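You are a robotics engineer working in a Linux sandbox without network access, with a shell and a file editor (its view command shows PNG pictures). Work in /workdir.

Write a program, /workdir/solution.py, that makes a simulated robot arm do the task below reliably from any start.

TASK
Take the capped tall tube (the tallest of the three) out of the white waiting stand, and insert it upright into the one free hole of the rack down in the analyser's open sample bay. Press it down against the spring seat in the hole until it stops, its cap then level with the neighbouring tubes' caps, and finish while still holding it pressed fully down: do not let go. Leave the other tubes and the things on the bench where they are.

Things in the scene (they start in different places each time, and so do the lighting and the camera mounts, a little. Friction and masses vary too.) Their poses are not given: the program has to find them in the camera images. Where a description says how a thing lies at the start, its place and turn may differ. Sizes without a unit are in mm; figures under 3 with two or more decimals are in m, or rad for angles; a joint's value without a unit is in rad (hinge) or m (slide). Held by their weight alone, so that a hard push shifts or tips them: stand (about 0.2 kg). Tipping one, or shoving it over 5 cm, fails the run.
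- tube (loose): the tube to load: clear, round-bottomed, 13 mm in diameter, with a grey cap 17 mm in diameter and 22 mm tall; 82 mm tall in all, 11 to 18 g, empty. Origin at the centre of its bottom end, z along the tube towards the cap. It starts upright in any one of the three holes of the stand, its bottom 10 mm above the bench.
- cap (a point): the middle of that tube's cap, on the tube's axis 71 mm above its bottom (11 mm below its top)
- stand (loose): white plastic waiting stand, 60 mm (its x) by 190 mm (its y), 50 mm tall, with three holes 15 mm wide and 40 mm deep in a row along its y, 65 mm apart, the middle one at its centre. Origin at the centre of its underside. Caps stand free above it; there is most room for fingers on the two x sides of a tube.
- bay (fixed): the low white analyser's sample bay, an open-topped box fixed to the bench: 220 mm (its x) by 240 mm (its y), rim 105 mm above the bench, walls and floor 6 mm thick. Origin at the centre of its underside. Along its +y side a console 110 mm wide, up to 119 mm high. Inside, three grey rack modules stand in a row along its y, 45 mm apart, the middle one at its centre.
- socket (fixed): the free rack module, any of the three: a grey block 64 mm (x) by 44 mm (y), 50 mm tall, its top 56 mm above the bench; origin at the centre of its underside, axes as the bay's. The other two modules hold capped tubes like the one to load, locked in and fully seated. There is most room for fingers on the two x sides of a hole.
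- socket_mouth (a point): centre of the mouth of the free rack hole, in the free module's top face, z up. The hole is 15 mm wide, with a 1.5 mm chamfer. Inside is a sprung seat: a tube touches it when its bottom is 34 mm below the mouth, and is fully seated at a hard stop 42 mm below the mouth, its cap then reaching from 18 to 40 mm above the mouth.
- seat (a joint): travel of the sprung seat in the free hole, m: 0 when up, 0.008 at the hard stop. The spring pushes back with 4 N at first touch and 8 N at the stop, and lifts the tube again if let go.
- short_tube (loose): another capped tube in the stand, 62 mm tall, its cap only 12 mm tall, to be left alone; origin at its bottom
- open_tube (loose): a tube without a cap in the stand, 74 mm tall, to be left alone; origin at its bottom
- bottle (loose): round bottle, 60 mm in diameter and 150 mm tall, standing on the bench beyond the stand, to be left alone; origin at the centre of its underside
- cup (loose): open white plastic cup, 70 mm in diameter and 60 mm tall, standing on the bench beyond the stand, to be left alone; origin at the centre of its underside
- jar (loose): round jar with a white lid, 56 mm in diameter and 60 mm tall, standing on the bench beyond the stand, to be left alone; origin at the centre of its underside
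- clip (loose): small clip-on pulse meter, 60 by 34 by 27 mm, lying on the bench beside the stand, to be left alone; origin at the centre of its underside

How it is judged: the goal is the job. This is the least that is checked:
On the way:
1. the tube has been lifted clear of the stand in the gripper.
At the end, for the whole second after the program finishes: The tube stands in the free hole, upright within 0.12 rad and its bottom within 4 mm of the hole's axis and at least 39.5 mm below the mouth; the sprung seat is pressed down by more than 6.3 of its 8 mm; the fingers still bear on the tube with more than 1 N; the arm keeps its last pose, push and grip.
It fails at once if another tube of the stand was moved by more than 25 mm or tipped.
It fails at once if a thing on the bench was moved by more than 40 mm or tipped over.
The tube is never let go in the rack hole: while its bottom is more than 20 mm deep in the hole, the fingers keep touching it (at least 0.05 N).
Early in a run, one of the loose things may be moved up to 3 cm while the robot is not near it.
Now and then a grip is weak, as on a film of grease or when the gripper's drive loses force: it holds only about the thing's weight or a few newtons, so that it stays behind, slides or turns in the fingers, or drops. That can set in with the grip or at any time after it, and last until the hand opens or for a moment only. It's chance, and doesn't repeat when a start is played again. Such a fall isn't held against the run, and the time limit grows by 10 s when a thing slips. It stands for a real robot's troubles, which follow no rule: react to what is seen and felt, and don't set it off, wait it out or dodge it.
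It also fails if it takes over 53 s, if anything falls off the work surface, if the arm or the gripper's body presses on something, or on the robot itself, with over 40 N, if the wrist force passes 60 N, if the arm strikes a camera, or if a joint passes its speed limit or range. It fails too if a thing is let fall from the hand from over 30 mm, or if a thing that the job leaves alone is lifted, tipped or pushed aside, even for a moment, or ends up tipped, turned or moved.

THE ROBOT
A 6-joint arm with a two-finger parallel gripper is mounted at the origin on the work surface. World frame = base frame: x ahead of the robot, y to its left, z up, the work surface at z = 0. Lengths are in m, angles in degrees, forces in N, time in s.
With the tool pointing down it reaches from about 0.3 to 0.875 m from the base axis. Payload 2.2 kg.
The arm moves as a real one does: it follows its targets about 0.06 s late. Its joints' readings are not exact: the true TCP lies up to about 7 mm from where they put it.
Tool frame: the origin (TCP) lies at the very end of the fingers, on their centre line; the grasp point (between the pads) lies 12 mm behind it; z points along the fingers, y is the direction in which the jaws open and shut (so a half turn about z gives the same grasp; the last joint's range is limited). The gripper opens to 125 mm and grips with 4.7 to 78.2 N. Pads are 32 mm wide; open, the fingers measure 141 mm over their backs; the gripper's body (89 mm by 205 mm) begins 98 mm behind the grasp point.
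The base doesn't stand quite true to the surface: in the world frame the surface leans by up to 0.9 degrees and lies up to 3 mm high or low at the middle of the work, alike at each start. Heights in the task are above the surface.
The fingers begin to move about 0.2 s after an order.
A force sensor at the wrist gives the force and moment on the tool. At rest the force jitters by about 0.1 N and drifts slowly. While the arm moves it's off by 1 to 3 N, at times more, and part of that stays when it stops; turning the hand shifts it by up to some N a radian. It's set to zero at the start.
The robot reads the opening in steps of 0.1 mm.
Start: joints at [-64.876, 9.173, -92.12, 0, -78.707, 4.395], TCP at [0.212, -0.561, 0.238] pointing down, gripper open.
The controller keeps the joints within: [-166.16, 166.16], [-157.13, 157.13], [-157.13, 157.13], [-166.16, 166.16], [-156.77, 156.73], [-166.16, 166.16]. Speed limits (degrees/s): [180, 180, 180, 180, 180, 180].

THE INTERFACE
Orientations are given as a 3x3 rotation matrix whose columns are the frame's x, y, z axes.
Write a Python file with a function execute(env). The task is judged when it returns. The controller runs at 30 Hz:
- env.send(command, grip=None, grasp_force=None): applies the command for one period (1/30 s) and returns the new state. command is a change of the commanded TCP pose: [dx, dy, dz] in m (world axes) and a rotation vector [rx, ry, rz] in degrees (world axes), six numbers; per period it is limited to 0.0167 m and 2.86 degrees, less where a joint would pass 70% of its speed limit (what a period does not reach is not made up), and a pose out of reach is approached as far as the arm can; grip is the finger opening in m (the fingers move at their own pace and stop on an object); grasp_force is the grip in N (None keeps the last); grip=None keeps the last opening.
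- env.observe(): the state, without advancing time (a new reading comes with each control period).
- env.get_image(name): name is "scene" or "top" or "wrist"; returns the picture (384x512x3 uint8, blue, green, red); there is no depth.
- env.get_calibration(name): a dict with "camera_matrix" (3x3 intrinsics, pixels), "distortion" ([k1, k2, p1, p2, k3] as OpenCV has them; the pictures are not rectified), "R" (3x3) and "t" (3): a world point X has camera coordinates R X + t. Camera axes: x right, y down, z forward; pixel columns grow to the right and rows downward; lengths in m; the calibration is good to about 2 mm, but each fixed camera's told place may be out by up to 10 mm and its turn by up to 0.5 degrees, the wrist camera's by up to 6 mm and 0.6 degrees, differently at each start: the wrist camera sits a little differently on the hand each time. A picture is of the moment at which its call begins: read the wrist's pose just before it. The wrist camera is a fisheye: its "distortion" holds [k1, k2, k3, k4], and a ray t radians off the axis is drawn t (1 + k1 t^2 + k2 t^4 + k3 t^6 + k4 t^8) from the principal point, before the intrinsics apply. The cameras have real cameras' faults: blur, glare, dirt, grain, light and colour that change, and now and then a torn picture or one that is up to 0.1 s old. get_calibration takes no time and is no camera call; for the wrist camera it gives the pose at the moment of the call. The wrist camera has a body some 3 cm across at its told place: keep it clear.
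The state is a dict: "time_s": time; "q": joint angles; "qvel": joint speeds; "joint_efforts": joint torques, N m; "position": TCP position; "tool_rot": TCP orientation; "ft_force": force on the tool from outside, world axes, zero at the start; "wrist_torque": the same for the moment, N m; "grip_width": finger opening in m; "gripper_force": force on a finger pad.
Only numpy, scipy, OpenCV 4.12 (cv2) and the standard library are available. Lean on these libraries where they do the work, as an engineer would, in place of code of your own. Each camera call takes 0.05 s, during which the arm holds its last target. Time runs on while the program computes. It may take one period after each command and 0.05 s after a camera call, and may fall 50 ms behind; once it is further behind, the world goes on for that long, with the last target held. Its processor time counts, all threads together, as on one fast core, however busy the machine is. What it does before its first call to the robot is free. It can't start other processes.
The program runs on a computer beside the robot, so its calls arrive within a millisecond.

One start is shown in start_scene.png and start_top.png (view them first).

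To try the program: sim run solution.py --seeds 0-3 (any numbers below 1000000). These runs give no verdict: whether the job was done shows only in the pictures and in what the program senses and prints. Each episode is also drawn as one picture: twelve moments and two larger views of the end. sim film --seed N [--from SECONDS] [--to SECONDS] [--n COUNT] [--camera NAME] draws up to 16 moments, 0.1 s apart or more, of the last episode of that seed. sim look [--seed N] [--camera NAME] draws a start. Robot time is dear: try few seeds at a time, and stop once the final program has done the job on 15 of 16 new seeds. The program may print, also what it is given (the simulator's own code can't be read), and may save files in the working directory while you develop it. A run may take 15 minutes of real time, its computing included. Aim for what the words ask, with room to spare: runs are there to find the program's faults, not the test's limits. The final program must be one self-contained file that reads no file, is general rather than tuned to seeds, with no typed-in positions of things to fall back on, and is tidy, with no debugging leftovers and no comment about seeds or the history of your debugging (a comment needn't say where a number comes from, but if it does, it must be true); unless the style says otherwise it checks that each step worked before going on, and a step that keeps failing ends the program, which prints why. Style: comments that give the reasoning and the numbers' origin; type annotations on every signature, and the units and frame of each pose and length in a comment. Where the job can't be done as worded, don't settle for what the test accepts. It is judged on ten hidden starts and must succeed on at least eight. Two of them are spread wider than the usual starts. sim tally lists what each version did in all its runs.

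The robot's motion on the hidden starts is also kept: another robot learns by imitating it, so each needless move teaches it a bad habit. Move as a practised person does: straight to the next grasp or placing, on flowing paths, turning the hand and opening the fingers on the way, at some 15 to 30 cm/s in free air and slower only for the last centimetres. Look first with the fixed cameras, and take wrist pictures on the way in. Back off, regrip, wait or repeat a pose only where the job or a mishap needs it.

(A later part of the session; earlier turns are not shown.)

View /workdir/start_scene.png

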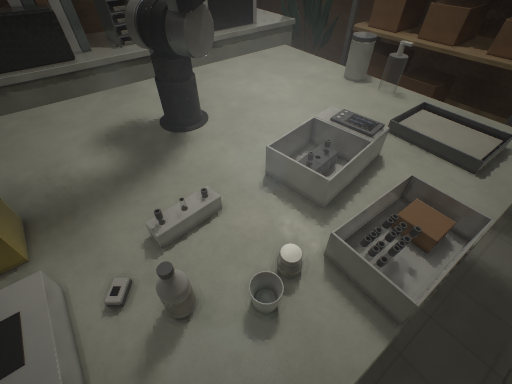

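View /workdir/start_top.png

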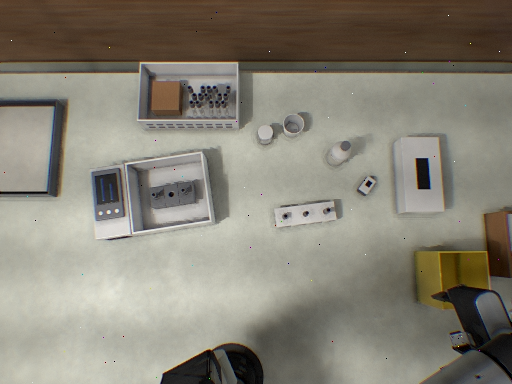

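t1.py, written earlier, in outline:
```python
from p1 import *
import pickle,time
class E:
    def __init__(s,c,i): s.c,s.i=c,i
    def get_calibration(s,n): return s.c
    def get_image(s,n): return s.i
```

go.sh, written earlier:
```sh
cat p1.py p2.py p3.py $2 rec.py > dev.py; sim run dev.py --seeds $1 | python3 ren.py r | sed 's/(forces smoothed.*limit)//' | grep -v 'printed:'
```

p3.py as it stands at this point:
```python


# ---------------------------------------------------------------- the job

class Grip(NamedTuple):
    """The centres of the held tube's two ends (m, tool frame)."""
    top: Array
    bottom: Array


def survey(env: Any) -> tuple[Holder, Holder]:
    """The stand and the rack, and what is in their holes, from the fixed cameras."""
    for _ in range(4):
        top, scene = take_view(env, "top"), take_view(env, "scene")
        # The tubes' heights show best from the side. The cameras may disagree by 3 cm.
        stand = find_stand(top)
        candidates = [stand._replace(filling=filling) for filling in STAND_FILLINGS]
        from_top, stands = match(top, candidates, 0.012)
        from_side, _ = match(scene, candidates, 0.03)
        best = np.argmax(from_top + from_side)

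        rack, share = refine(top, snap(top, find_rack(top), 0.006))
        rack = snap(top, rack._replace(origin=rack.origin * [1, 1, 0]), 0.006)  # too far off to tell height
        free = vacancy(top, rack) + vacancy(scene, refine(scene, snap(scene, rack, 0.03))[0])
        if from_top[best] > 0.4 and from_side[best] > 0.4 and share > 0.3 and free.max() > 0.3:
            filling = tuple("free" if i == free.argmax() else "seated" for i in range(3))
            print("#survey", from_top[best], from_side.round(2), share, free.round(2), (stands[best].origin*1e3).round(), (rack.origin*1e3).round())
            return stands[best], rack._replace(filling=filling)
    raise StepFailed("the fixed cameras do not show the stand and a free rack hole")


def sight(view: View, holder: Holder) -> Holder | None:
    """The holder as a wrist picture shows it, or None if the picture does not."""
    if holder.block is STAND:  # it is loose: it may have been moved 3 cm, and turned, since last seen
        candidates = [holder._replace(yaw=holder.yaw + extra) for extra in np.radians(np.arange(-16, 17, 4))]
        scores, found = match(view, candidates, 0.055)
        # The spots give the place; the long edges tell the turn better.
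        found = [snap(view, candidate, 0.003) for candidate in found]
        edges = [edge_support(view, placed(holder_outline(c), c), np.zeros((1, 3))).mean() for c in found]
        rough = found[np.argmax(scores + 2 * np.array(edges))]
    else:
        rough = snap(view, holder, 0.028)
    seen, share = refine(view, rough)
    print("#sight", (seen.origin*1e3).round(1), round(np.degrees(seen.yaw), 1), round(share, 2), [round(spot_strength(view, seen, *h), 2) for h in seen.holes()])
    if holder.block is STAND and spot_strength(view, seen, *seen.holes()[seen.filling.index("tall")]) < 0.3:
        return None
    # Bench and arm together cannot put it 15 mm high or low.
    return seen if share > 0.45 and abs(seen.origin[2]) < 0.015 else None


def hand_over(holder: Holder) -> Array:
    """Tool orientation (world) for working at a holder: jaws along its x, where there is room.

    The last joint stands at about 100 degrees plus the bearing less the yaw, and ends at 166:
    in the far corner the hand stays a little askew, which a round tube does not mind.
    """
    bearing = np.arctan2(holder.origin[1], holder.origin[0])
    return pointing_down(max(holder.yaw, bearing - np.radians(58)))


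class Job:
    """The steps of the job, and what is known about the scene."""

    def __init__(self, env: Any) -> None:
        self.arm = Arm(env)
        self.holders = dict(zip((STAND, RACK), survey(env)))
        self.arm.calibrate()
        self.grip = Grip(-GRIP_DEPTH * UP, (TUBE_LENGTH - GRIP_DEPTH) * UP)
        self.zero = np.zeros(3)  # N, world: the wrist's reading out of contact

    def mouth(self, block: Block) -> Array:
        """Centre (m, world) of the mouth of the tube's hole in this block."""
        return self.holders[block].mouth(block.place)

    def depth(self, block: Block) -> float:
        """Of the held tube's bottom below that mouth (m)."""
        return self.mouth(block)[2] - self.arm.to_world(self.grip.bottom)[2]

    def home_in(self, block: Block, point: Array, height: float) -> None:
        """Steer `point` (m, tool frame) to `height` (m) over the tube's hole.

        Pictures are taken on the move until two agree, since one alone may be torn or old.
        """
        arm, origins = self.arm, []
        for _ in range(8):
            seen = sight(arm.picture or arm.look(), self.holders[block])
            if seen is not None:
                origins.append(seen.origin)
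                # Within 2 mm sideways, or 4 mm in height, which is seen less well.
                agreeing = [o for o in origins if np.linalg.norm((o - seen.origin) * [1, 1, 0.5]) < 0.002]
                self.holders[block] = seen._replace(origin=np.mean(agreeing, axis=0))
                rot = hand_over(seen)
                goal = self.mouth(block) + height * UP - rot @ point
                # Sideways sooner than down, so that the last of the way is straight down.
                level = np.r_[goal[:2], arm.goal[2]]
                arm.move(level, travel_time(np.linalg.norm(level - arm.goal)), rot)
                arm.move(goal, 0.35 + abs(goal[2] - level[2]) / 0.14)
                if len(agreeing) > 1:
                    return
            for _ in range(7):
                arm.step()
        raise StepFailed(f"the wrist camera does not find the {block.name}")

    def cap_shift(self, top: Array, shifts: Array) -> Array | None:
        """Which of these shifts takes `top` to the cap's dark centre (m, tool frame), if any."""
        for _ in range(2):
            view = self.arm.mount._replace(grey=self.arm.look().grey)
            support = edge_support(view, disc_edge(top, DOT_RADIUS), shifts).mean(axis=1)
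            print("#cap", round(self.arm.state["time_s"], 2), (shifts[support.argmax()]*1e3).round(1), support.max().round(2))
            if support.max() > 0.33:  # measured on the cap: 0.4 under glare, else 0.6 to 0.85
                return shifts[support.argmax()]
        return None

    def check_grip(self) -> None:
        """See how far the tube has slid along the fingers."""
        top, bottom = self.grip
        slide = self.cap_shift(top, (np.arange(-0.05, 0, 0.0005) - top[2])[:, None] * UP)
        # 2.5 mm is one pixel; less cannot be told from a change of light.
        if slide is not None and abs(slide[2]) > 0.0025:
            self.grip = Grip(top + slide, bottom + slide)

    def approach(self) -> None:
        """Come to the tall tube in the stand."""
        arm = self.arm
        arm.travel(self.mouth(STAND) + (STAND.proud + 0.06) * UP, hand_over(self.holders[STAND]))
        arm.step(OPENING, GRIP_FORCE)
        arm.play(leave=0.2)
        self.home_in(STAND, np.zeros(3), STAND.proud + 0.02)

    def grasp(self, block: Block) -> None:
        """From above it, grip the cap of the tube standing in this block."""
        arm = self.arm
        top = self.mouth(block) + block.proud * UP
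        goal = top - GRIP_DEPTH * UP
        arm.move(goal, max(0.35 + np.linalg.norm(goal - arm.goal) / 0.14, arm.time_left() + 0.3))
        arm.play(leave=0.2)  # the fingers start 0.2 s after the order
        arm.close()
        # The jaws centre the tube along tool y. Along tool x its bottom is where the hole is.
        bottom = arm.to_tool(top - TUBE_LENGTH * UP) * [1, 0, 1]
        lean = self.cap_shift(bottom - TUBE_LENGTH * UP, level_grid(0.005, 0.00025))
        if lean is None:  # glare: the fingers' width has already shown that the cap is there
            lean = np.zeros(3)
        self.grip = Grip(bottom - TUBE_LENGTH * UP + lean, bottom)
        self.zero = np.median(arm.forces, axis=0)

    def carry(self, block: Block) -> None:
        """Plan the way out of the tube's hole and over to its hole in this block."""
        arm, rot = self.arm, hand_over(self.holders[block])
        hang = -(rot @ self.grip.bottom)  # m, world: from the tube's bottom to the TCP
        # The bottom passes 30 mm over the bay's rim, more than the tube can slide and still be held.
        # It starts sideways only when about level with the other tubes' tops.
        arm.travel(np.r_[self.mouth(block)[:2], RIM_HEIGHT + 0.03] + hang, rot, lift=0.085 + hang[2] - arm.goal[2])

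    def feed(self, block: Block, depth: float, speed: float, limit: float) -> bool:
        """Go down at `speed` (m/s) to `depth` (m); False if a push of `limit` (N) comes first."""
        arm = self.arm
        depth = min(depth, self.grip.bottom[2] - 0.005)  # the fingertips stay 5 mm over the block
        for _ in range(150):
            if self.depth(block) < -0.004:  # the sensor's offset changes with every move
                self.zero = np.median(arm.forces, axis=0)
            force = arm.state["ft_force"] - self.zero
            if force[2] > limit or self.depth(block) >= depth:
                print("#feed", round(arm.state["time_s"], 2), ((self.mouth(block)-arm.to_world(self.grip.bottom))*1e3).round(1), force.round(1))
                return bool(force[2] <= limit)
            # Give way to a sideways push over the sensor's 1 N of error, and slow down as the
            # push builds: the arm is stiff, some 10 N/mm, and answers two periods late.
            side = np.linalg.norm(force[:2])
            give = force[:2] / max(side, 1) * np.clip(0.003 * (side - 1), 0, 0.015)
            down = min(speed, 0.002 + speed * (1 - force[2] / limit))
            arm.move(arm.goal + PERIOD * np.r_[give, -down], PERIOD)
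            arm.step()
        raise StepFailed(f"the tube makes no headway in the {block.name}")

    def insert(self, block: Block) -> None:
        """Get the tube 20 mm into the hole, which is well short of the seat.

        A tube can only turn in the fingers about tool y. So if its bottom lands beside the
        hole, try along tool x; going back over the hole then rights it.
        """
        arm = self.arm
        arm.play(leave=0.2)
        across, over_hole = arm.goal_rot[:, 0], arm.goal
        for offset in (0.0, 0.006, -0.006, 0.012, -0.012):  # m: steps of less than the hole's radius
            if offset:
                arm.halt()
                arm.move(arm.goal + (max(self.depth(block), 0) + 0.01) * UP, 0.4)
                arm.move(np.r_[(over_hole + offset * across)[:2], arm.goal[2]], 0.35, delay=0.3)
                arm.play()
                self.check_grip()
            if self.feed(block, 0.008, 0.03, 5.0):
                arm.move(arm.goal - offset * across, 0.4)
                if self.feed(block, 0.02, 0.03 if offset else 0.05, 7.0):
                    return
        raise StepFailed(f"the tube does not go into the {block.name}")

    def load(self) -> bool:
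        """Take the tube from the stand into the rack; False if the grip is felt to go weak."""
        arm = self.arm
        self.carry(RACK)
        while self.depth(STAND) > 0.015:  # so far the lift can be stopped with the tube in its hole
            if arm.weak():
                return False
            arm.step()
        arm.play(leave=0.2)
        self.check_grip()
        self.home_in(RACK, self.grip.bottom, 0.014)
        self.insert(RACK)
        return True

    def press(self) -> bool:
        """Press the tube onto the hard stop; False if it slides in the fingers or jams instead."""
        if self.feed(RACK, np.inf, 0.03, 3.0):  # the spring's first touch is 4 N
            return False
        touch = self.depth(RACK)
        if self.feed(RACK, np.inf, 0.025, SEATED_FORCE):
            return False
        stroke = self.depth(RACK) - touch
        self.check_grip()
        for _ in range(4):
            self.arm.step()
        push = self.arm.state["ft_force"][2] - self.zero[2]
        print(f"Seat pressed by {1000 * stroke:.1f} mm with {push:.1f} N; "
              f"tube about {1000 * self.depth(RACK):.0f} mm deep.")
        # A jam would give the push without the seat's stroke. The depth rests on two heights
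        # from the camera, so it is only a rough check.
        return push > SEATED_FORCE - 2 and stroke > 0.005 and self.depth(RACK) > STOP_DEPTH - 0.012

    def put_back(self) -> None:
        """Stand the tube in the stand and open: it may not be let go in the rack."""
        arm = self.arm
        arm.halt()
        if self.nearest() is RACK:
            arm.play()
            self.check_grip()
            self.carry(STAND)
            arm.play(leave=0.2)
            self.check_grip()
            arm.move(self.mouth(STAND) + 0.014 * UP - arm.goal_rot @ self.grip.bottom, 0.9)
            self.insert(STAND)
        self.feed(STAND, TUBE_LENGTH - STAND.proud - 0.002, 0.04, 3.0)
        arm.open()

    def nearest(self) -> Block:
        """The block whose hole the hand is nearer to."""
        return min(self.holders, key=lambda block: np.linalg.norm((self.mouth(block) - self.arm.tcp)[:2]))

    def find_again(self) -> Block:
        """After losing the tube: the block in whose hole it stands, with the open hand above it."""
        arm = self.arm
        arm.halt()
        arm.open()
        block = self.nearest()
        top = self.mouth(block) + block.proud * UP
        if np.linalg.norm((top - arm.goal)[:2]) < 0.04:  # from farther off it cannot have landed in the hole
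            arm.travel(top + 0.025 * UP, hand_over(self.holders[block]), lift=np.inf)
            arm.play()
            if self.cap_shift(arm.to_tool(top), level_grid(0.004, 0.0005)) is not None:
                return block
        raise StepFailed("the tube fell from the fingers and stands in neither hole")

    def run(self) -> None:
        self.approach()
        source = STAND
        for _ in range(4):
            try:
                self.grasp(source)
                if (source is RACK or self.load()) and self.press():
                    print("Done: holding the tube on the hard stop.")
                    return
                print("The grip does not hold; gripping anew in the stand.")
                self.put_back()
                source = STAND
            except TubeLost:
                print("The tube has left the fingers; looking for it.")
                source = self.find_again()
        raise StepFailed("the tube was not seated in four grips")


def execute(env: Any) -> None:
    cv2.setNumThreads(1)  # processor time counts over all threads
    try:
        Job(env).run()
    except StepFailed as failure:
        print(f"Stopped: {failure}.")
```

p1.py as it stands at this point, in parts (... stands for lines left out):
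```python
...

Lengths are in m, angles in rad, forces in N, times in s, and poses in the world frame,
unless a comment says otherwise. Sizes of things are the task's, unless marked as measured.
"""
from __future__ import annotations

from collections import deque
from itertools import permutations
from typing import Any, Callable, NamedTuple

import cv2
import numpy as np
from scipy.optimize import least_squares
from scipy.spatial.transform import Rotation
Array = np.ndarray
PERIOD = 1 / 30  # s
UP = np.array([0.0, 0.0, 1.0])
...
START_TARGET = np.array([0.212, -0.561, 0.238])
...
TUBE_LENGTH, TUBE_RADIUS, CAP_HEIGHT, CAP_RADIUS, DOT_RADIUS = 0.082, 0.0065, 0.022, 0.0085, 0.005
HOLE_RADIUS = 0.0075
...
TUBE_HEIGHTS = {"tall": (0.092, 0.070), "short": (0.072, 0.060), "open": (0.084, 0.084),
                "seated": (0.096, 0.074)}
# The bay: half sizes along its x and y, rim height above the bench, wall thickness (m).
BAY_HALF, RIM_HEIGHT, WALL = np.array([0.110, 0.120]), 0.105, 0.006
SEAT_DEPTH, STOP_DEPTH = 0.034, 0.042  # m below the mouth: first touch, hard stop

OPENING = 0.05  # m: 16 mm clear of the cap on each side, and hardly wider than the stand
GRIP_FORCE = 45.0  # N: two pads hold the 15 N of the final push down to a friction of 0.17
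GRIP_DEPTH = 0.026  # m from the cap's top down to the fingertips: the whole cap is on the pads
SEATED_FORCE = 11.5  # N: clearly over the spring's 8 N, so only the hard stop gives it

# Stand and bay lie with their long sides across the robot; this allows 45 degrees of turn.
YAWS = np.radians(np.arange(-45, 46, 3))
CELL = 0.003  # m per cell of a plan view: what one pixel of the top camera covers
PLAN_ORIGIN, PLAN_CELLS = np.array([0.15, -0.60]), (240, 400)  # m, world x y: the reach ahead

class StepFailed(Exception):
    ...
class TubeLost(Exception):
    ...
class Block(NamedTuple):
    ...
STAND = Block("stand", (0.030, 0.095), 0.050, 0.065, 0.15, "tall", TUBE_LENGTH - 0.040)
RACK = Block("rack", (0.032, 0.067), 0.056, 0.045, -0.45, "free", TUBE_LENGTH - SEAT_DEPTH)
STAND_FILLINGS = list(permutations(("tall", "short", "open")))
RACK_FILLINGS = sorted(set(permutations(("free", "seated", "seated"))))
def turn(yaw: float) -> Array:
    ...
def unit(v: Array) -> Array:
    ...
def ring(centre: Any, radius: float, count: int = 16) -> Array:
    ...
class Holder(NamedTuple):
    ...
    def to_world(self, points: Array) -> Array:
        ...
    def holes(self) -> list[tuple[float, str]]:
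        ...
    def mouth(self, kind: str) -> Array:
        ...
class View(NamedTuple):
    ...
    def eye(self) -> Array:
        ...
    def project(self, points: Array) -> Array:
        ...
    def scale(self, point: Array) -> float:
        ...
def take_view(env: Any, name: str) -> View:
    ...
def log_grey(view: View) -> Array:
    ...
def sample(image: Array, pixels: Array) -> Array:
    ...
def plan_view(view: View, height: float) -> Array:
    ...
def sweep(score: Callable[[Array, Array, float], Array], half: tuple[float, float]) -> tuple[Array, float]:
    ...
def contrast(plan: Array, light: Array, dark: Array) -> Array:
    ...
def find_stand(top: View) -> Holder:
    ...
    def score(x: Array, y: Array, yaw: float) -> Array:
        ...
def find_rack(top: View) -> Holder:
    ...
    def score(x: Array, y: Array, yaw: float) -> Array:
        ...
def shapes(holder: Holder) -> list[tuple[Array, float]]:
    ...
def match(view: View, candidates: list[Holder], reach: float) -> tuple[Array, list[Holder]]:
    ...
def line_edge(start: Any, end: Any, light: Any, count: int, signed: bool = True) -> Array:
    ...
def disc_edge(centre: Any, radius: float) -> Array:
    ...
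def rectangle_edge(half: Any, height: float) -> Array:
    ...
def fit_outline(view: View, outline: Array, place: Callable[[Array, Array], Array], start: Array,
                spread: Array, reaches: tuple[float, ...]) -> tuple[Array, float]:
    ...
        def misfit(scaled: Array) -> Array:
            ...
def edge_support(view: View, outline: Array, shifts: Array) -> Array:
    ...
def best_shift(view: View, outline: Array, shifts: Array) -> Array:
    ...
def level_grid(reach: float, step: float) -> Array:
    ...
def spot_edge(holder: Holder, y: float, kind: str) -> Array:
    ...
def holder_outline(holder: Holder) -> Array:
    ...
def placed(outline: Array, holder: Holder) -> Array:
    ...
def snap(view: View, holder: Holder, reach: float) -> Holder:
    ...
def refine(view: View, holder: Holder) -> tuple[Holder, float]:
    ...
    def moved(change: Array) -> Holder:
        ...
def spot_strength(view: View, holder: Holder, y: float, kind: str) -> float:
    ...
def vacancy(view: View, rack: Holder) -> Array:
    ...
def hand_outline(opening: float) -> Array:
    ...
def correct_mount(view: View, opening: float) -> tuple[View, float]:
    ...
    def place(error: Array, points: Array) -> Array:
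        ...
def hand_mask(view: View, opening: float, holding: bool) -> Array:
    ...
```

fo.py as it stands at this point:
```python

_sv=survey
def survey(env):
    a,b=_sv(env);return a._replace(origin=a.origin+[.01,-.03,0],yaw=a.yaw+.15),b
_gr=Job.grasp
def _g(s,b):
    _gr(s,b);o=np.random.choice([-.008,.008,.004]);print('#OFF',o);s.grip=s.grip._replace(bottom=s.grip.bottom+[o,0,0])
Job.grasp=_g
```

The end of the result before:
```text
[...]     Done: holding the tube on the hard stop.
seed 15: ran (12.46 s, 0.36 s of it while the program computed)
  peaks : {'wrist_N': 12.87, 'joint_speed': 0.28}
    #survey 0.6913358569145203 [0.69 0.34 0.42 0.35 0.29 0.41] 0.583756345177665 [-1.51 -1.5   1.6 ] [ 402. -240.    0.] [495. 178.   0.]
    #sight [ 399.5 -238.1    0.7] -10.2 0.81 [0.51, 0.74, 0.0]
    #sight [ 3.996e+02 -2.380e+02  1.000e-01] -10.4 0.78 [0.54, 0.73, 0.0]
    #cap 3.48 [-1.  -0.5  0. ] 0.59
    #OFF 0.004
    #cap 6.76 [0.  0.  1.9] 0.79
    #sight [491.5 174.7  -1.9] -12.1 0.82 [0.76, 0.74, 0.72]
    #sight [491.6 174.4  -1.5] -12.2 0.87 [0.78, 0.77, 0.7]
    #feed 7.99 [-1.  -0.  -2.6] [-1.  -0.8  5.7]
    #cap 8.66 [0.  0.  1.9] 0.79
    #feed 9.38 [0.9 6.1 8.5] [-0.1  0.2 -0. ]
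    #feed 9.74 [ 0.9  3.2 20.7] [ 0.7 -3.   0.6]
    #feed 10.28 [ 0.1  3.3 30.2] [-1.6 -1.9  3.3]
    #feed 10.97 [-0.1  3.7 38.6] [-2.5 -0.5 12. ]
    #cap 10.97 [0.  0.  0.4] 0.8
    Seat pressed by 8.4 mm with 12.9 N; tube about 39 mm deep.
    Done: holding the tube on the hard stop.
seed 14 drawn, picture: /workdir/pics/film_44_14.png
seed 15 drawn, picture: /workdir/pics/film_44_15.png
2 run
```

```bash
cd /workdir; cat p1.py p2.py p3.py > lib.py; cat > t5.py <<'E'
import lib
from t1 import V,tool,pickle
from lib import *
lib.print=lambda *a:None
truth={5:-4.8,7:-6.3,14:-4.3,15:-3,6:-4.8,8:-4.2,9:-5.4,10:-4.6,11:-4.3,12:-3.6}
def ref2(view,h):
    b=h.block
    def place(c,p):
        p=p.copy();e=abs(p[:,2]-b.top)<1e-4
        p[e,:2]*=1+c[4]/np.array(b.half)
        return h._replace(origin=h.origin+c[:3],yaw=h.yaw+c[3]).to_world(p)
    c,_=fit_outline(view,holder_outline(h),place,np.zeros(5),np.array([.01,.01,.01,.05,SG]),(2,1.5))
    return (h.origin[2]+c[2])*1e3
for i,z in truth.items():
    log,I=pickle.load(open(f'd/r_{i}.pkl','rb'))
    class En:
        def get_calibration(s,n): return next(x for x in I if x[0]==n)[2]
        def get_image(s,n): return next(x for x in I if x[0]==n)[3]
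    st,rk=survey(En());W=[x for x in I if x[0]=='wrist'];mt,_=correct_mount(tool(V(*W[0][2:]),W[0][1]),.125);o=[]
    for n,s,c,im in W[1:3]:
        R=mt.rot@s['tool_rot'].T;v=V(c,im)._replace(rot=R,shift=mt.shift-R@s['position'],hidden=hand_mask(mt,s['grip_width'],False))
        g=sight(v,st);r=[g.origin[2]*1e3]
        for SG in(.0001,.001): r.append(ref2(v,g))
        o.append(np.array(r)-z)
    print(i,st.filling.index('tall'),*o)
E
python3 t5.py
```

```text
5 0 [-3.31 -1.39  2.52] [-3.38 -0.21  1.42]
7 0 [2.72 4.43 5.48] [-2.39  8.77  9.69]
14 0 [5.97 6.61 8.08] [3.3  6.19 7.18]
15 0 [3.11 7.91 9.07] [2.66 4.89 6.09]
6 1 [-0.75  3.71  4.03] [0.   1.06 0.93]
8 2 [-0.78  1.42  1.61] [-1.82 -0.95 -0.53]
9 1 [-0.44  2.23  2.35] [-0.34  3.27  3.31]
10 2 [-1.62  1.15  1.18] [-1.18  1.27  1.32]
11 1 [1.02 5.1  4.93] [0.93 3.44 3.68]
12 1 [0.2  1.81 1.96] [0.45 2.43 2.54]
```

```bash
cd /workdir; python3 - <<'E'
def sub(s,a,b):
    assert a in s,a
    return s.replace(a,b)
s=open('p3.py').read()
s=sub(s,"self.grip.bottom, 0.014)","self.grip.bottom, STANDOFF)");s=sub(s,"+ 0.014 * UP","+ STANDOFF * UP")
s=sub(s,"block, 0.008, 0.03, 5.0","block, 0.008, 0.03, BLOCKED_FORCE");s=sub(s,"0.05, 7.0","0.05, BLOCKED_FORCE")
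s=sub(s,"self.depth(block) < -0.004:","self.depth(block) < -0.008:");s=sub(s,"0) + 0.01) * UP","0) + 0.012) * UP")
open('p3.py','w').write(s)
s=open('p1.py').read()
s=sub(s,"SEATED_FORCE =","STANDOFF = 0.018  # m over a mouth where the slow feed takes over: seen heights may be 6 mm out\nBLOCKED_FORCE = 8.0  # N: this much push at a mouth means that the tube is not sliding in\nSEATED_FORCE =")
open('p1.py','w').write(s)
E
cat > fl.py <<'E'

_D={}
def _fault(s,c,grip,force):
    st=s.e.observe();p=st['position']
    if 'a' not in _D and st['gripper_force']>20 and p[2]>.085: _D['a']=1;_D['n']=0;print('#DROP')
    if 'b' not in _D and p[1]>0 and p[2]<.106: _D['b']=1;_D['n']=0;print('#DROP')
    if 'n' in _D:
        _D['n']+=1
        if _D['n']==1: grip=.019
        if _D['n']==5 and grip is None: grip=0.
    return c,grip,force
E
sed -i 's/>.085/>.066/' fl.py; sed -i 's/\[-.008,.008,.004\]/[-.004,.004]/' fo.py; bash go.sh 0 fl.py; bash go.sh 2 fo.py
```

```text
seed 0: ran (13.34 s, 0.36 s of it while the program computed)
  peaks : {'wrist_N': 12.2, 'joint_speed': 0.3}
    #survey 0.7163330912590027 [0.55 0.35 0.79 0.5  0.44 0.34] 0.6345177664974619 [-0.73 -0.35  1.06] [ 387. -225.    0.] [459. 138.   0.]
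    #sight [ 384.7 -221.1   -1.9] -7.2 0.83 [0.66, 0.67, 0.72]
    #sight [ 385.  -221.5   -1.5] -7.1 0.82 [0.68, 0.69, 0.72]
    #cap 3.88 [ 1.5 -0.2  0. ] 0.67
    #DROP
    The tube has left the fingers; looking for it.
    #cap 5.53 [ 1.  -2.5  0. ] 0.71
    #cap 6.54 [ 1.  -0.5  0. ] 0.65
    #cap 9.22 [-0.  -0.  -0.1] 0.64
    #sight [451.3 139.9  -2.7] -12.9 0.84 [0.7, 0.71, 0.26]
    #sight [451.8 139.6  -2.1] -13.0 0.84 [0.72, 0.74, 0.76]
    #DROP
    #feed 10.93 [-0.7  0.1  8.3] [ 0.9 -0.8  0.5]
    #feed 11.22 [-0.3  0.2 20.7] [-0.9 -0.3  6.3]
    #feed 11.22 [-0.3  0.2 20.7] [-0.9 -0.3  6.3]
    #feed 11.86 [-0.3  0.4 26.6] [-1.8 -0.9 11.9]
    #cap 11.86 [0.  0.  7.9] 0.66
    Seat pressed by 5.8 mm with 12.6 N; tube about 35 mm deep.
    Done: holding the tube on the hard stop.
seed 0 drawn, picture: /workdir/pics/film_45_0.png
1 run
seed 2: ran (13.34 s, 0.34 s of it while the program computed)
  peaks : {'wrist_N': 11.98, 'joint_speed': 0.23}
    #survey 0.7581732273101807 [0.38 0.52 0.53 0.73 0.4  0.39] 0.5583756345177665 [-0.9   1.72 -0.27] [ 624. -132.    0.] [622. 266.   0.]
    #sight [ 614.1 -128.5   -6.9] 8.2 0.75 [0.57, 0.58, 0.68]
    #sight [ 614.3 -128.4   -6.5] 7.9 0.78 [0.59, 0.55, 0.67]
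    #cap 4.96 [ 1.  -0.2  0. ] 0.55
    #OFF -0.004
    The grip does not hold; gripping anew in the stand.
    #feed 5.14 [ 0.5 -4.  39.7] [ 0.3 -0.2 -1.2]
    #cap 6.11 [ 1.5 -0.2  0. ] 0.53
    #OFF 0.004
    #cap 8.49 [0.  0.  0.8] 0.7
    #sight [610.4 263.3  -3.8] -10.8 0.8 [0.67, 0.69, 0.0]
    #sight [610.6 263.2  -3.2] -10.7 0.92 [0.7, 0.72, 0.0]
    #feed 10.22 [-0.2  1.5  8.7] [-0.2 -2.9  1.3]
    #feed 10.53 [ 0.1  1.9 21.1] [-0.3 -2.1  0.8]
    #feed 11.09 [-0.1  2.6 36. ] [-1.2 -0.8  4.3]
    #feed 11.86 [-0.2  2.6 43.9] [-1.9 -0.8 11.7]
    #cap 11.86 [0.  0.  0.3] 0.75
    Seat pressed by 7.9 mm with 12.3 N; tube about 44 mm deep.
    Done: holding the tube on the hard stop.
seed 2 drawn, picture: /workdir/pics/film_46_2.png
1 run
```

```bash
cd /workdir; python3 - <<'E'
s=open('p3.py').read()
a=s.index("        for offset in (0.0,");b=s.index('        raise StepFailed(f"the tube does not go')
s=s[:a]+'''        offsets = cycle((0.0, 0.006, -0.006, 0.012, -0.012))  # m: steps of less than the hole's radius
        offset = next(offsets)
        for _ in range(6):
            if self.feed(block, 0.008, 0.03, BLOCKED_FORCE):
                arm.move(arm.goal - offset * across, 0.4)
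                if self.feed(block, 0.02, 0.03 if offset else 0.05, BLOCKED_FORCE):
                    return
            print("The tube is blocked; backing off.")
            arm.halt()
            before = self.grip
            self.check_grip()
            if self.grip is before:  # no slide explains it, so the aim was off
                offset = next(offsets)
            arm.move(arm.goal + (max(self.depth(block), 0) + 0.012) * UP, 0.45)
            arm.move(np.r_[(over_hole + offset * across)[:2], arm.goal[2]], 0.35, delay=0.35)
            arm.play()
'''+s[b:]
s=s.replace("stroke > 0.005","stroke > 0.003")
open('p3.py','w').write(s)
s=open('p1.py').read().replace("import permutations","import cycle, permutations");open('p1.py','w').write(s)
E
sed -i "/'a' not in/d; s/==5/==9/" fl.py; sed -i 's/\[-.004,.004\]/[-.009]/' fo.py; bash go.sh 4 fl.py;  bash go.sh 3 fo.py
```

```text
seed 4: ran (11.7 s, 0.38 s of it while the program computed)
  peaks : {'wrist_N': 11.7, 'joint_speed': 0.3}
    #survey 0.6588656306266785 [0.36 0.53 0.51 0.78 0.36 0.46] 0.6446700507614214 [-1.59 -1.59  1.51] [ 480. -114.    0.] [564. 261.   0.]
    #sight [ 484.1 -114.2   -2.4] -11.9 0.78 [0.76, 0.64, 0.75]
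    #sight [ 484.2 -114.    -2.4] -11.9 0.74 [0.76, 0.63, 0.74]
    #cap 4.83 [-1.  -0.8  0. ] 0.81
    #cap 7.35 [0. 0. 0.] 0.84
    #sight [561.7 259.2  -1.3] -10.9 0.83 [0.74, 0.75, 0.24]
    #sight [561.7 259.   -1.2] -10.8 0.84 [0.77, 0.79, 0.57]
    #DROP
    #feed 9.02 [-0.4  0.1  8.7] [ 0.3 -0.1  0.2]
    #feed 9.28 [-0.2  0.3 20.5] [ 0.4 -0.3  0.2]
    #feed 9.45 [ 0.   0.5 26.3] [-0.7 -0.3  3.9]
    #feed 10.22 [-1.  -0.1 34.3] [-1.9 -0.3 11.5]
    #cap 10.22 [0. 0. 8.] 0.84
    Seat pressed by 8.0 mm with 12.0 N; tube about 42 mm deep.
    Done: holding the tube on the hard stop.
seed 4 drawn, picture: /workdir/pics/film_47_4.png
1 run
seed 3: ran (13.9 s, 0.35 s of it while the program computed)
  peaks : {'wrist_N': 14.23, 'joint_speed': 0.2}
    #survey 0.7207364439964294 [0.41 0.38 0.4  0.39 0.49 0.7 ] 0.7309644670050761 [ 1.33 -0.44 -0.79] [ 561. -267.    0.] [475. 163.   0.]
    #sight [ 559.  -255.8   -5. ] 8.4 0.94 [0.75, 0.8, 0.81]
    #sight [ 558.9 -255.7   -5.5] 8.4 0.96 [0.71, 0.74, 0.78]
    #cap 4.33 [ 1.  -0.5  0. ] 0.78
    #OFF -0.009
    #cap 6.58 [-0.  -0.  -1.7] 0.8
    #sight [470.1 171.2  -1.8] 3.0 0.89 [0.0, 0.0, 0.0]
    #sight [470.5 170.8  -1.6] 3.1 0.81 [0.0, 0.0, 0.0]
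    #feed 8.05 [-0.9  0.2  1.1] [-2.3 -0.4 12.4]
    The tube is blocked; backing off.
    #cap 8.05 [-0.  -0.  -0.7] 0.8
    #feed 9.27 [-1.1  6.4  1.1] [-2.7 -0.2 12.9]
    The tube is blocked; backing off.
    #cap 9.27 [0.  0.  0.3] 0.8
    #feed 10.68 [-0.5 -6.9  8.5] [-0.3  2.2  0.4]
    #feed 11.12 [-0.4 -5.4 20.6] [-0.8  6.6  2.4]
    #feed 11.78 [ 0.5 -7.7 35. ] [-0.5  0.7  3.2]
    #feed 12.42 [ 0.3 -8.  43. ] [-2.1 -0.1 11.9]
    #cap 12.42 [0.  0.  0.3] 0.81
    Seat pressed by 8.1 mm with 12.5 N; tube about 43 mm deep.
    Done: holding the tube on the hard stop.
seed 3 drawn, picture: /workdir/pics/film_48_3.png
1 run
```

```bash
cd /workdir; sed -i 's/<.106/<.134/' fl.py; bash go.sh 4 fl.py; cat p1.py p2.py p3.py | grep -v 'print("#' > solution.py; wc -l solution.py; sed -n '1,75p;/- motion/,/^class Job/p' solution.py; awk 'length>115' solution.py
```

```text
seed 4: ran (13.37 s, 0.35 s of it while the program computed)
  peaks : {'wrist_N': 11.65, 'joint_speed': 0.3}
    #survey 0.6588656306266785 [0.36 0.53 0.51 0.78 0.36 0.46] 0.6446700507614214 [-1.59 -1.59  1.51] [ 480. -114.    0.] [564. 261.   0.]
    #sight [ 484.  -114.1   -2.3] -11.9 0.76 [0.76, 0.64, 0.75]
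    #sight [ 484.1 -114.    -2.4] -12.0 0.76 [0.77, 0.64, 0.74]
    #cap 4.8 [-1.  -0.8  0. ] 0.8
    #cap 7.32 [0. 0. 0.] 0.83
    #sight [561.7 259.2  -1.2] -10.9 0.84 [0.74, 0.75, 0.24]
    #sight [561.7 259.   -1. ] -10.8 0.86 [0.77, 0.79, 0.57]
    #DROP
    The tube has left the fingers; looking for it.
    #cap 9.85 [ 3.  -2.5  0. ] 0.78
    #cap 10.87 [ 2.8 -0.5  0. ] 0.84
    #feed 11.08 [-1.1 -0.4 34.1] [-0.4  0.1  3.4]
    #feed 11.88 [-1.4 -0.4 42.4] [-1.9 -0.5 11.6]
    #cap 11.88 [-0.  -0.  -0.1] 0.84
    Seat pressed by 8.3 mm with 12.1 N; tube about 42 mm deep.
    Done: holding the tube on the hard stop.
seed 4 drawn, picture: /workdir/pics/film_49_4.png
1 run
892 solution.py
"""Load the tall capped tube from the waiting stand into the analyser's free rack hole.

The fixed cameras place the stand and the rack to within some 2 cm. The wrist camera,
its mounting corrected against the fingers it sees, refines each on the way in. The
wrist force guides the tube into the hole and tells when it is on the hard stop.

Lengths are in m, angles in rad, forces in N, times in s, and poses in the world frame,
unless a comment says otherwise. Sizes of things are the task's, unless marked as measured.
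"""
from __future__ import annotations

from collections import deque
from itertools import cycle, permutations
from typing import Any, Callable, NamedTuple

import cv2
import numpy as np
from scipy.optimize import least_squares
from scipy.spatial.transform import Rotation

Array = np.ndarray

PERIOD = 1 / 30  # s
UP = np.array([0.0, 0.0, 1.0])
# The controller's first target is the stated start pose (m, world). The reading
# differs from it by 3.5 mm of sag that goes once the arm moves, so it cannot serve.
START_TARGET = np.array([0.212, -0.561, 0.238])

# Tubes (m). DOT_RADIUS is the dark centre of a cap's top, measured in wrist pictures.
TUBE_LENGTH, TUBE_RADIUS, CAP_HEIGHT, CAP_RADIUS, DOT_RADIUS = 0.082, 0.0065, 0.022, 0.0085, 0.005
HOLE_RADIUS = 0.0075
# Per kind of tube: the heights of its top and of its cap's lower edge (m above the bench).
TUBE_HEIGHTS = {"tall": (0.092, 0.070), "short": (0.072, 0.060), "open": (0.084, 0.084),
                "seated": (0.096, 0.074)}
# The bay: half sizes along its x and y, rim height above the bench, wall thickness (m).
BAY_HALF, RIM_HEIGHT, WALL = np.array([0.110, 0.120]), 0.105, 0.006
SEAT_DEPTH, STOP_DEPTH = 0.034, 0.042  # m below the mouth: first touch, hard stop

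OPENING = 0.05  # m: 16 mm clear of the cap on each side, and hardly wider than the stand
GRIP_FORCE = 45.0  # N: two pads hold the 15 N of the final push down to a friction of 0.17
GRIP_DEPTH = 0.026  # m from the cap's top down to the fingertips: the whole cap is on the pads
STANDOFF = 0.018  # m over a mouth where the slow feed takes over: seen heights may be 6 mm out
BLOCKED_FORCE = 8.0  # N: this much push at a mouth means that the tube is not sliding in
SEATED_FORCE = 11.5  # N: clearly over the spring's 8 N, so only the hard stop gives it

# Stand and bay lie with their long sides across the robot; this allows 45 degrees of turn.
YAWS = np.radians(np.arange(-45, 46, 3))
CELL = 0.003  # m per cell of a plan view: what one pixel of the top camera covers
PLAN_ORIGIN, PLAN_CELLS = np.array([0.15, -0.60]), (240, 400)  # m, world x y: the reach ahead


class StepFailed(Exception):
    """A step that cannot be made to work; the message says why."""


class TubeLost(Exception):
    """The tube is no longer between the fingers."""


class Block(NamedTuple):
    """A block with three holes in a row along its y (m, its own frame)."""
    name: str
    half: tuple[float, float]  # half sizes along x and y
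    top: float  # height of the top face above the bench
    pitch: float  # between holes
    shade: float  # rough log brightness against its surroundings
    place: str  # what the tube's hole holds at the start
    proud: float  # height of the tube's top over the mouth when it stands there by itself


STAND = Block("stand", (0.030, 0.095), 0.050, 0.065, 0.15, "tall", TUBE_LENGTH - 0.040)
RACK = Block("rack", (0.032, 0.067), 0.056, 0.045, -0.45, "free", TUBE_LENGTH - SEAT_DEPTH)
STAND_FILLINGS = list(permutations(("tall", "short", "open")))
RACK_FILLINGS = sorted(set(permutations(("free", "seated", "seated"))))

# ---------------------------------------------------------------- motion

def ease(u: float) -> float:
    """Share of a move done at share u of its time; peak speed is 1.5 times the mean."""
    u = min(max(u, 0.0), 1.0)
    return u * u * (3 - 2 * u)


def travel_time(distance: float) -> float:
    """Seconds for a move (m) in free air, peaking at about 0.3 m/s."""
    return 0.3 + distance / 0.22


def pointing_down(yaw: float) -> Array:
    """Tool orientation (world) with the jaws opening along the x of a thing at this yaw.

    Of the two, this is the one nearer the start pose; it has the camera on the thing's -y side.
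    """
    return turn(yaw) @ np.array([[0.0, -1, 0], [-1, 0, 0], [0, 0, -1]])


class Arm:
    """Plays overlapping eased moves as their sum, so that corners and corrections blend."""

    def __init__(self, env: Any) -> None:
        self.env = env
        self.state = env.observe()
        tool_y = self.state["tool_rot"][:, 1]
        # TCP poses as position (m, world) and orientation: last sent, and where all moves end.
        self.sent = START_TARGET, pointing_down(np.arctan2(-tool_y[1], -tool_y[0]))
        self.goal, self.goal_rot = self.sent
        self.moves: list[tuple[float, float, Array]] = []  # start, duration, shift and rotation vector
        self.velocity = np.zeros(3)  # m/s, world, as sent
        self.clock = 0.0  # s of motion played
        self.mount: View | None = None  # the wrist camera, tool frame
        self.forces: deque[Array] = deque(maxlen=15)  # N, world: the last half second
        self.picture: View | None = None  # a wrist picture taken since the last period, world frame
        self.holding = False

    @property
    def tcp(self) -> Array:
        """The TCP as read (m, world)."""
        return self.state["position"]

    def to_world(self, point: Array) -> Array:
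        """A point (m) from the tool frame to the world's."""
        return self.tcp + self.state["tool_rot"] @ point

    def to_tool(self, point: Array) -> Array:
        """A point (m) from the world frame to the tool's."""
        return (point - self.tcp) @ self.state["tool_rot"]

    def move(self, goal: Array, duration: float, rot: Array | None = None, delay: float = 0.0) -> None:
        """Add a move from the present goal to a new TCP pose (m, world), starting after `delay`."""
        rot = self.goal_rot if rot is None else rot
        change = np.r_[goal - self.goal, Rotation.from_matrix(rot @ self.goal_rot.T).as_rotvec()]
        self.moves.append((self.clock + delay, duration, change))
        self.goal, self.goal_rot = goal, rot

    def travel(self, goal: Array, rot: Array, lift: float = 0.0) -> None:
        """Plan a way to a TCP pose (m, world) that rises early and sinks late.

        The first `lift` (m) of a rise go straight up.
        """
        rise, fall = max(goal[2] - self.goal[2], 0), max(self.goal[2] - goal[2], 0)
        rise_time = 0.3 + rise / 0.17
        clear = next(t for t in np.arange(0, rise_time + PERIOD, PERIOD)
                     if rise * ease(t / rise_time) >= min(lift, rise))
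        turn_time = Rotation.from_matrix(rot @ self.goal_rot.T).magnitude() / 0.9  # peaks under 86 degrees/s
        cross_time = max(travel_time(np.linalg.norm((goal - self.goal)[:2])), turn_time)
        fall_time = 0.3 + fall / 0.1
        self.move(self.goal + rise * UP, rise_time)
        self.move(goal + fall * UP, cross_time, rot, delay=clear)
        self.move(goal, fall_time, delay=max(clear + cross_time - 0.8 * fall_time, 0))

    def halt(self) -> None:
        """Drop the remaining moves and brake evenly within 0.2 s."""
        self.moves = []
        self.goal, self.goal_rot = self.sent
        for k in range(5):
            self.move(self.goal + self.velocity * PERIOD * (5 - k) / 6, PERIOD, delay=k * PERIOD)

    def time_left(self) -> float:
        return max([start + duration - self.clock for start, duration, _ in self.moves], default=0.0)

    def step(self, grip: float | None = None, force: float | None = None) -> None:
        """Play one period; grip (m) and force (N) are passed on to the fingers."""
        self.clock += PERIOD
        position, rot = self.goal, self.goal_rot
        for start, duration, change in reversed(self.moves):
            to_come = change * (1 - ease((self.clock - start) / duration))
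            position, rot = position - to_come[:3], Rotation.from_rotvec(-to_come[3:]).as_matrix() @ rot
        self.moves = [m for m in self.moves if m[0] + m[1] > self.clock + 1e-6]
        spin = Rotation.from_matrix(rot @ self.sent[1].T).as_rotvec(degrees=True)
        self.state = self.env.send(np.r_[position - self.sent[0], spin], grip=grip, grasp_force=force)
        self.velocity = (position - self.sent[0]) / PERIOD
        self.sent, self.picture = (position, rot), None
        self.forces.append(self.state["ft_force"])
        if self.holding and self.state["grip_width"] < 1.5 * TUBE_RADIUS:
            raise TubeLost

    def play(self, leave: float = 0.0) -> None:
        """Play the moves until `leave` seconds of them remain."""
        while self.time_left() > leave:
            self.step()

    def weak(self) -> bool:
        """Whether the pads press with far less than was asked."""
        return self.state["gripper_force"] < 0.15 * GRIP_FORCE

    def close(self) -> None:
        """Grip, and check that it is the cap's width that stops the fingers."""
        self.step(0.0, GRIP_FORCE)
        for _ in range(40):
            before = self.state["grip_width"]
            self.step()
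            if before - self.state["grip_width"] < 0.0002 and before < 3 * CAP_RADIUS and not self.moves:
                break
        if abs(self.state["grip_width"] - 2 * CAP_RADIUS) > 0.004:  # the pads give by some 1.5 mm
            raise TubeLost
        self.holding = True

    def open(self) -> None:
        """Open the fingers, returning as soon as they are clear of a cap."""
        self.holding = False
        for _ in range(30):
            self.step(OPENING, GRIP_FORCE)
            if self.state["grip_width"] > 4 * CAP_RADIUS:
                return
        raise StepFailed("the fingers do not open")

    def calibrate(self) -> None:
        """Find how the wrist camera sits on the hand."""
        for _ in range(5):
            self.state = self.env.observe()
            view = take_view(self.env, "wrist")
            view = view._replace(rot=view.rot @ self.state["tool_rot"], shift=view.rot @ self.tcp + view.shift)
            self.mount, share = correct_mount(view, self.state["grip_width"])
            if share > 0.75:
                return
        raise StepFailed("the wrist camera does not show the fingers")

    def look(self) -> View:
        """A wrist picture in the world frame, with the corrected mount."""
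        self.state = self.env.observe()
        rot = self.mount.rot @ self.state["tool_rot"].T
        self.picture = take_view(self.env, "wrist")._replace(
            rot=rot, shift=self.mount.shift - rot @ self.tcp,
            hidden=hand_mask(self.mount, self.state["grip_width"], self.holding))
        return self.picture


# ---------------------------------------------------------------- the job

class Grip(NamedTuple):
    """The centres of the held tube's two ends (m, tool frame)."""
    top: Array
    bottom: Array


def survey(env: Any) -> tuple[Holder, Holder]:
    """The stand and the rack, and what is in their holes, from the fixed cameras."""
    for _ in range(4):
        top, scene = take_view(env, "top"), take_view(env, "scene")
        # The tubes' heights show best from the side. The cameras may disagree by 3 cm.
        stand = find_stand(top)
        candidates = [stand._replace(filling=filling) for filling in STAND_FILLINGS]
        from_top, stands = match(top, candidates, 0.012)
        from_side, _ = match(scene, candidates, 0.03)
        best = np.argmax(from_top + from_side)

        rack, share = refine(top, snap(top, find_rack(top), 0.006))
        rack = snap(top, rack._replace(origin=rack.origin * [1, 1, 0]), 0.006)  # too far off to tell height
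        free = vacancy(top, rack) + vacancy(scene, refine(scene, snap(scene, rack, 0.03))[0])
        if from_top[best] > 0.4 and from_side[best] > 0.4 and share > 0.3 and free.max() > 0.3:
            filling = tuple("free" if i == free.argmax() else "seated" for i in range(3))
            return stands[best], rack._replace(filling=filling)
    raise StepFailed("the fixed cameras do not show the stand and a free rack hole")


def sight(view: View, holder: Holder) -> Holder | None:
    """The holder as a wrist picture shows it, or None if the picture does not."""
    if holder.block is STAND:  # it is loose: it may have been moved 3 cm, and turned, since last seen
        candidates = [holder._replace(yaw=holder.yaw + extra) for extra in np.radians(np.arange(-16, 17, 4))]
        scores, found = match(view, candidates, 0.055)
        # The spots give the place; the long edges tell the turn better.
        found = [snap(view, candidate, 0.003) for candidate in found]
        edges = [edge_support(view, placed(holder_outline(c), c), np.zeros((1, 3))).mean() for c in found]
        rough = found[np.argmax(scores + 2 * np.array(edges))]
    else:
        rough = snap(view, holder, 0.028)
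    seen, share = refine(view, rough)
    if holder.block is STAND and spot_strength(view, seen, *seen.holes()[seen.filling.index("tall")]) < 0.3:
        return None
    # Bench and arm together cannot put it 15 mm high or low.
    return seen if share > 0.45 and abs(seen.origin[2]) < 0.015 else None


def hand_over(holder: Holder) -> Array:
    """Tool orientation (world) for working at a holder: jaws along its x, where there is room.

    The last joint stands at about 100 degrees plus the bearing less the yaw, and ends at 166:
    in the far corner the hand stays a little askew, which a round tube does not mind.
    """
    bearing = np.arctan2(holder.origin[1], holder.origin[0])
    return pointing_down(max(holder.yaw, bearing - np.radians(58)))


class Job:
```

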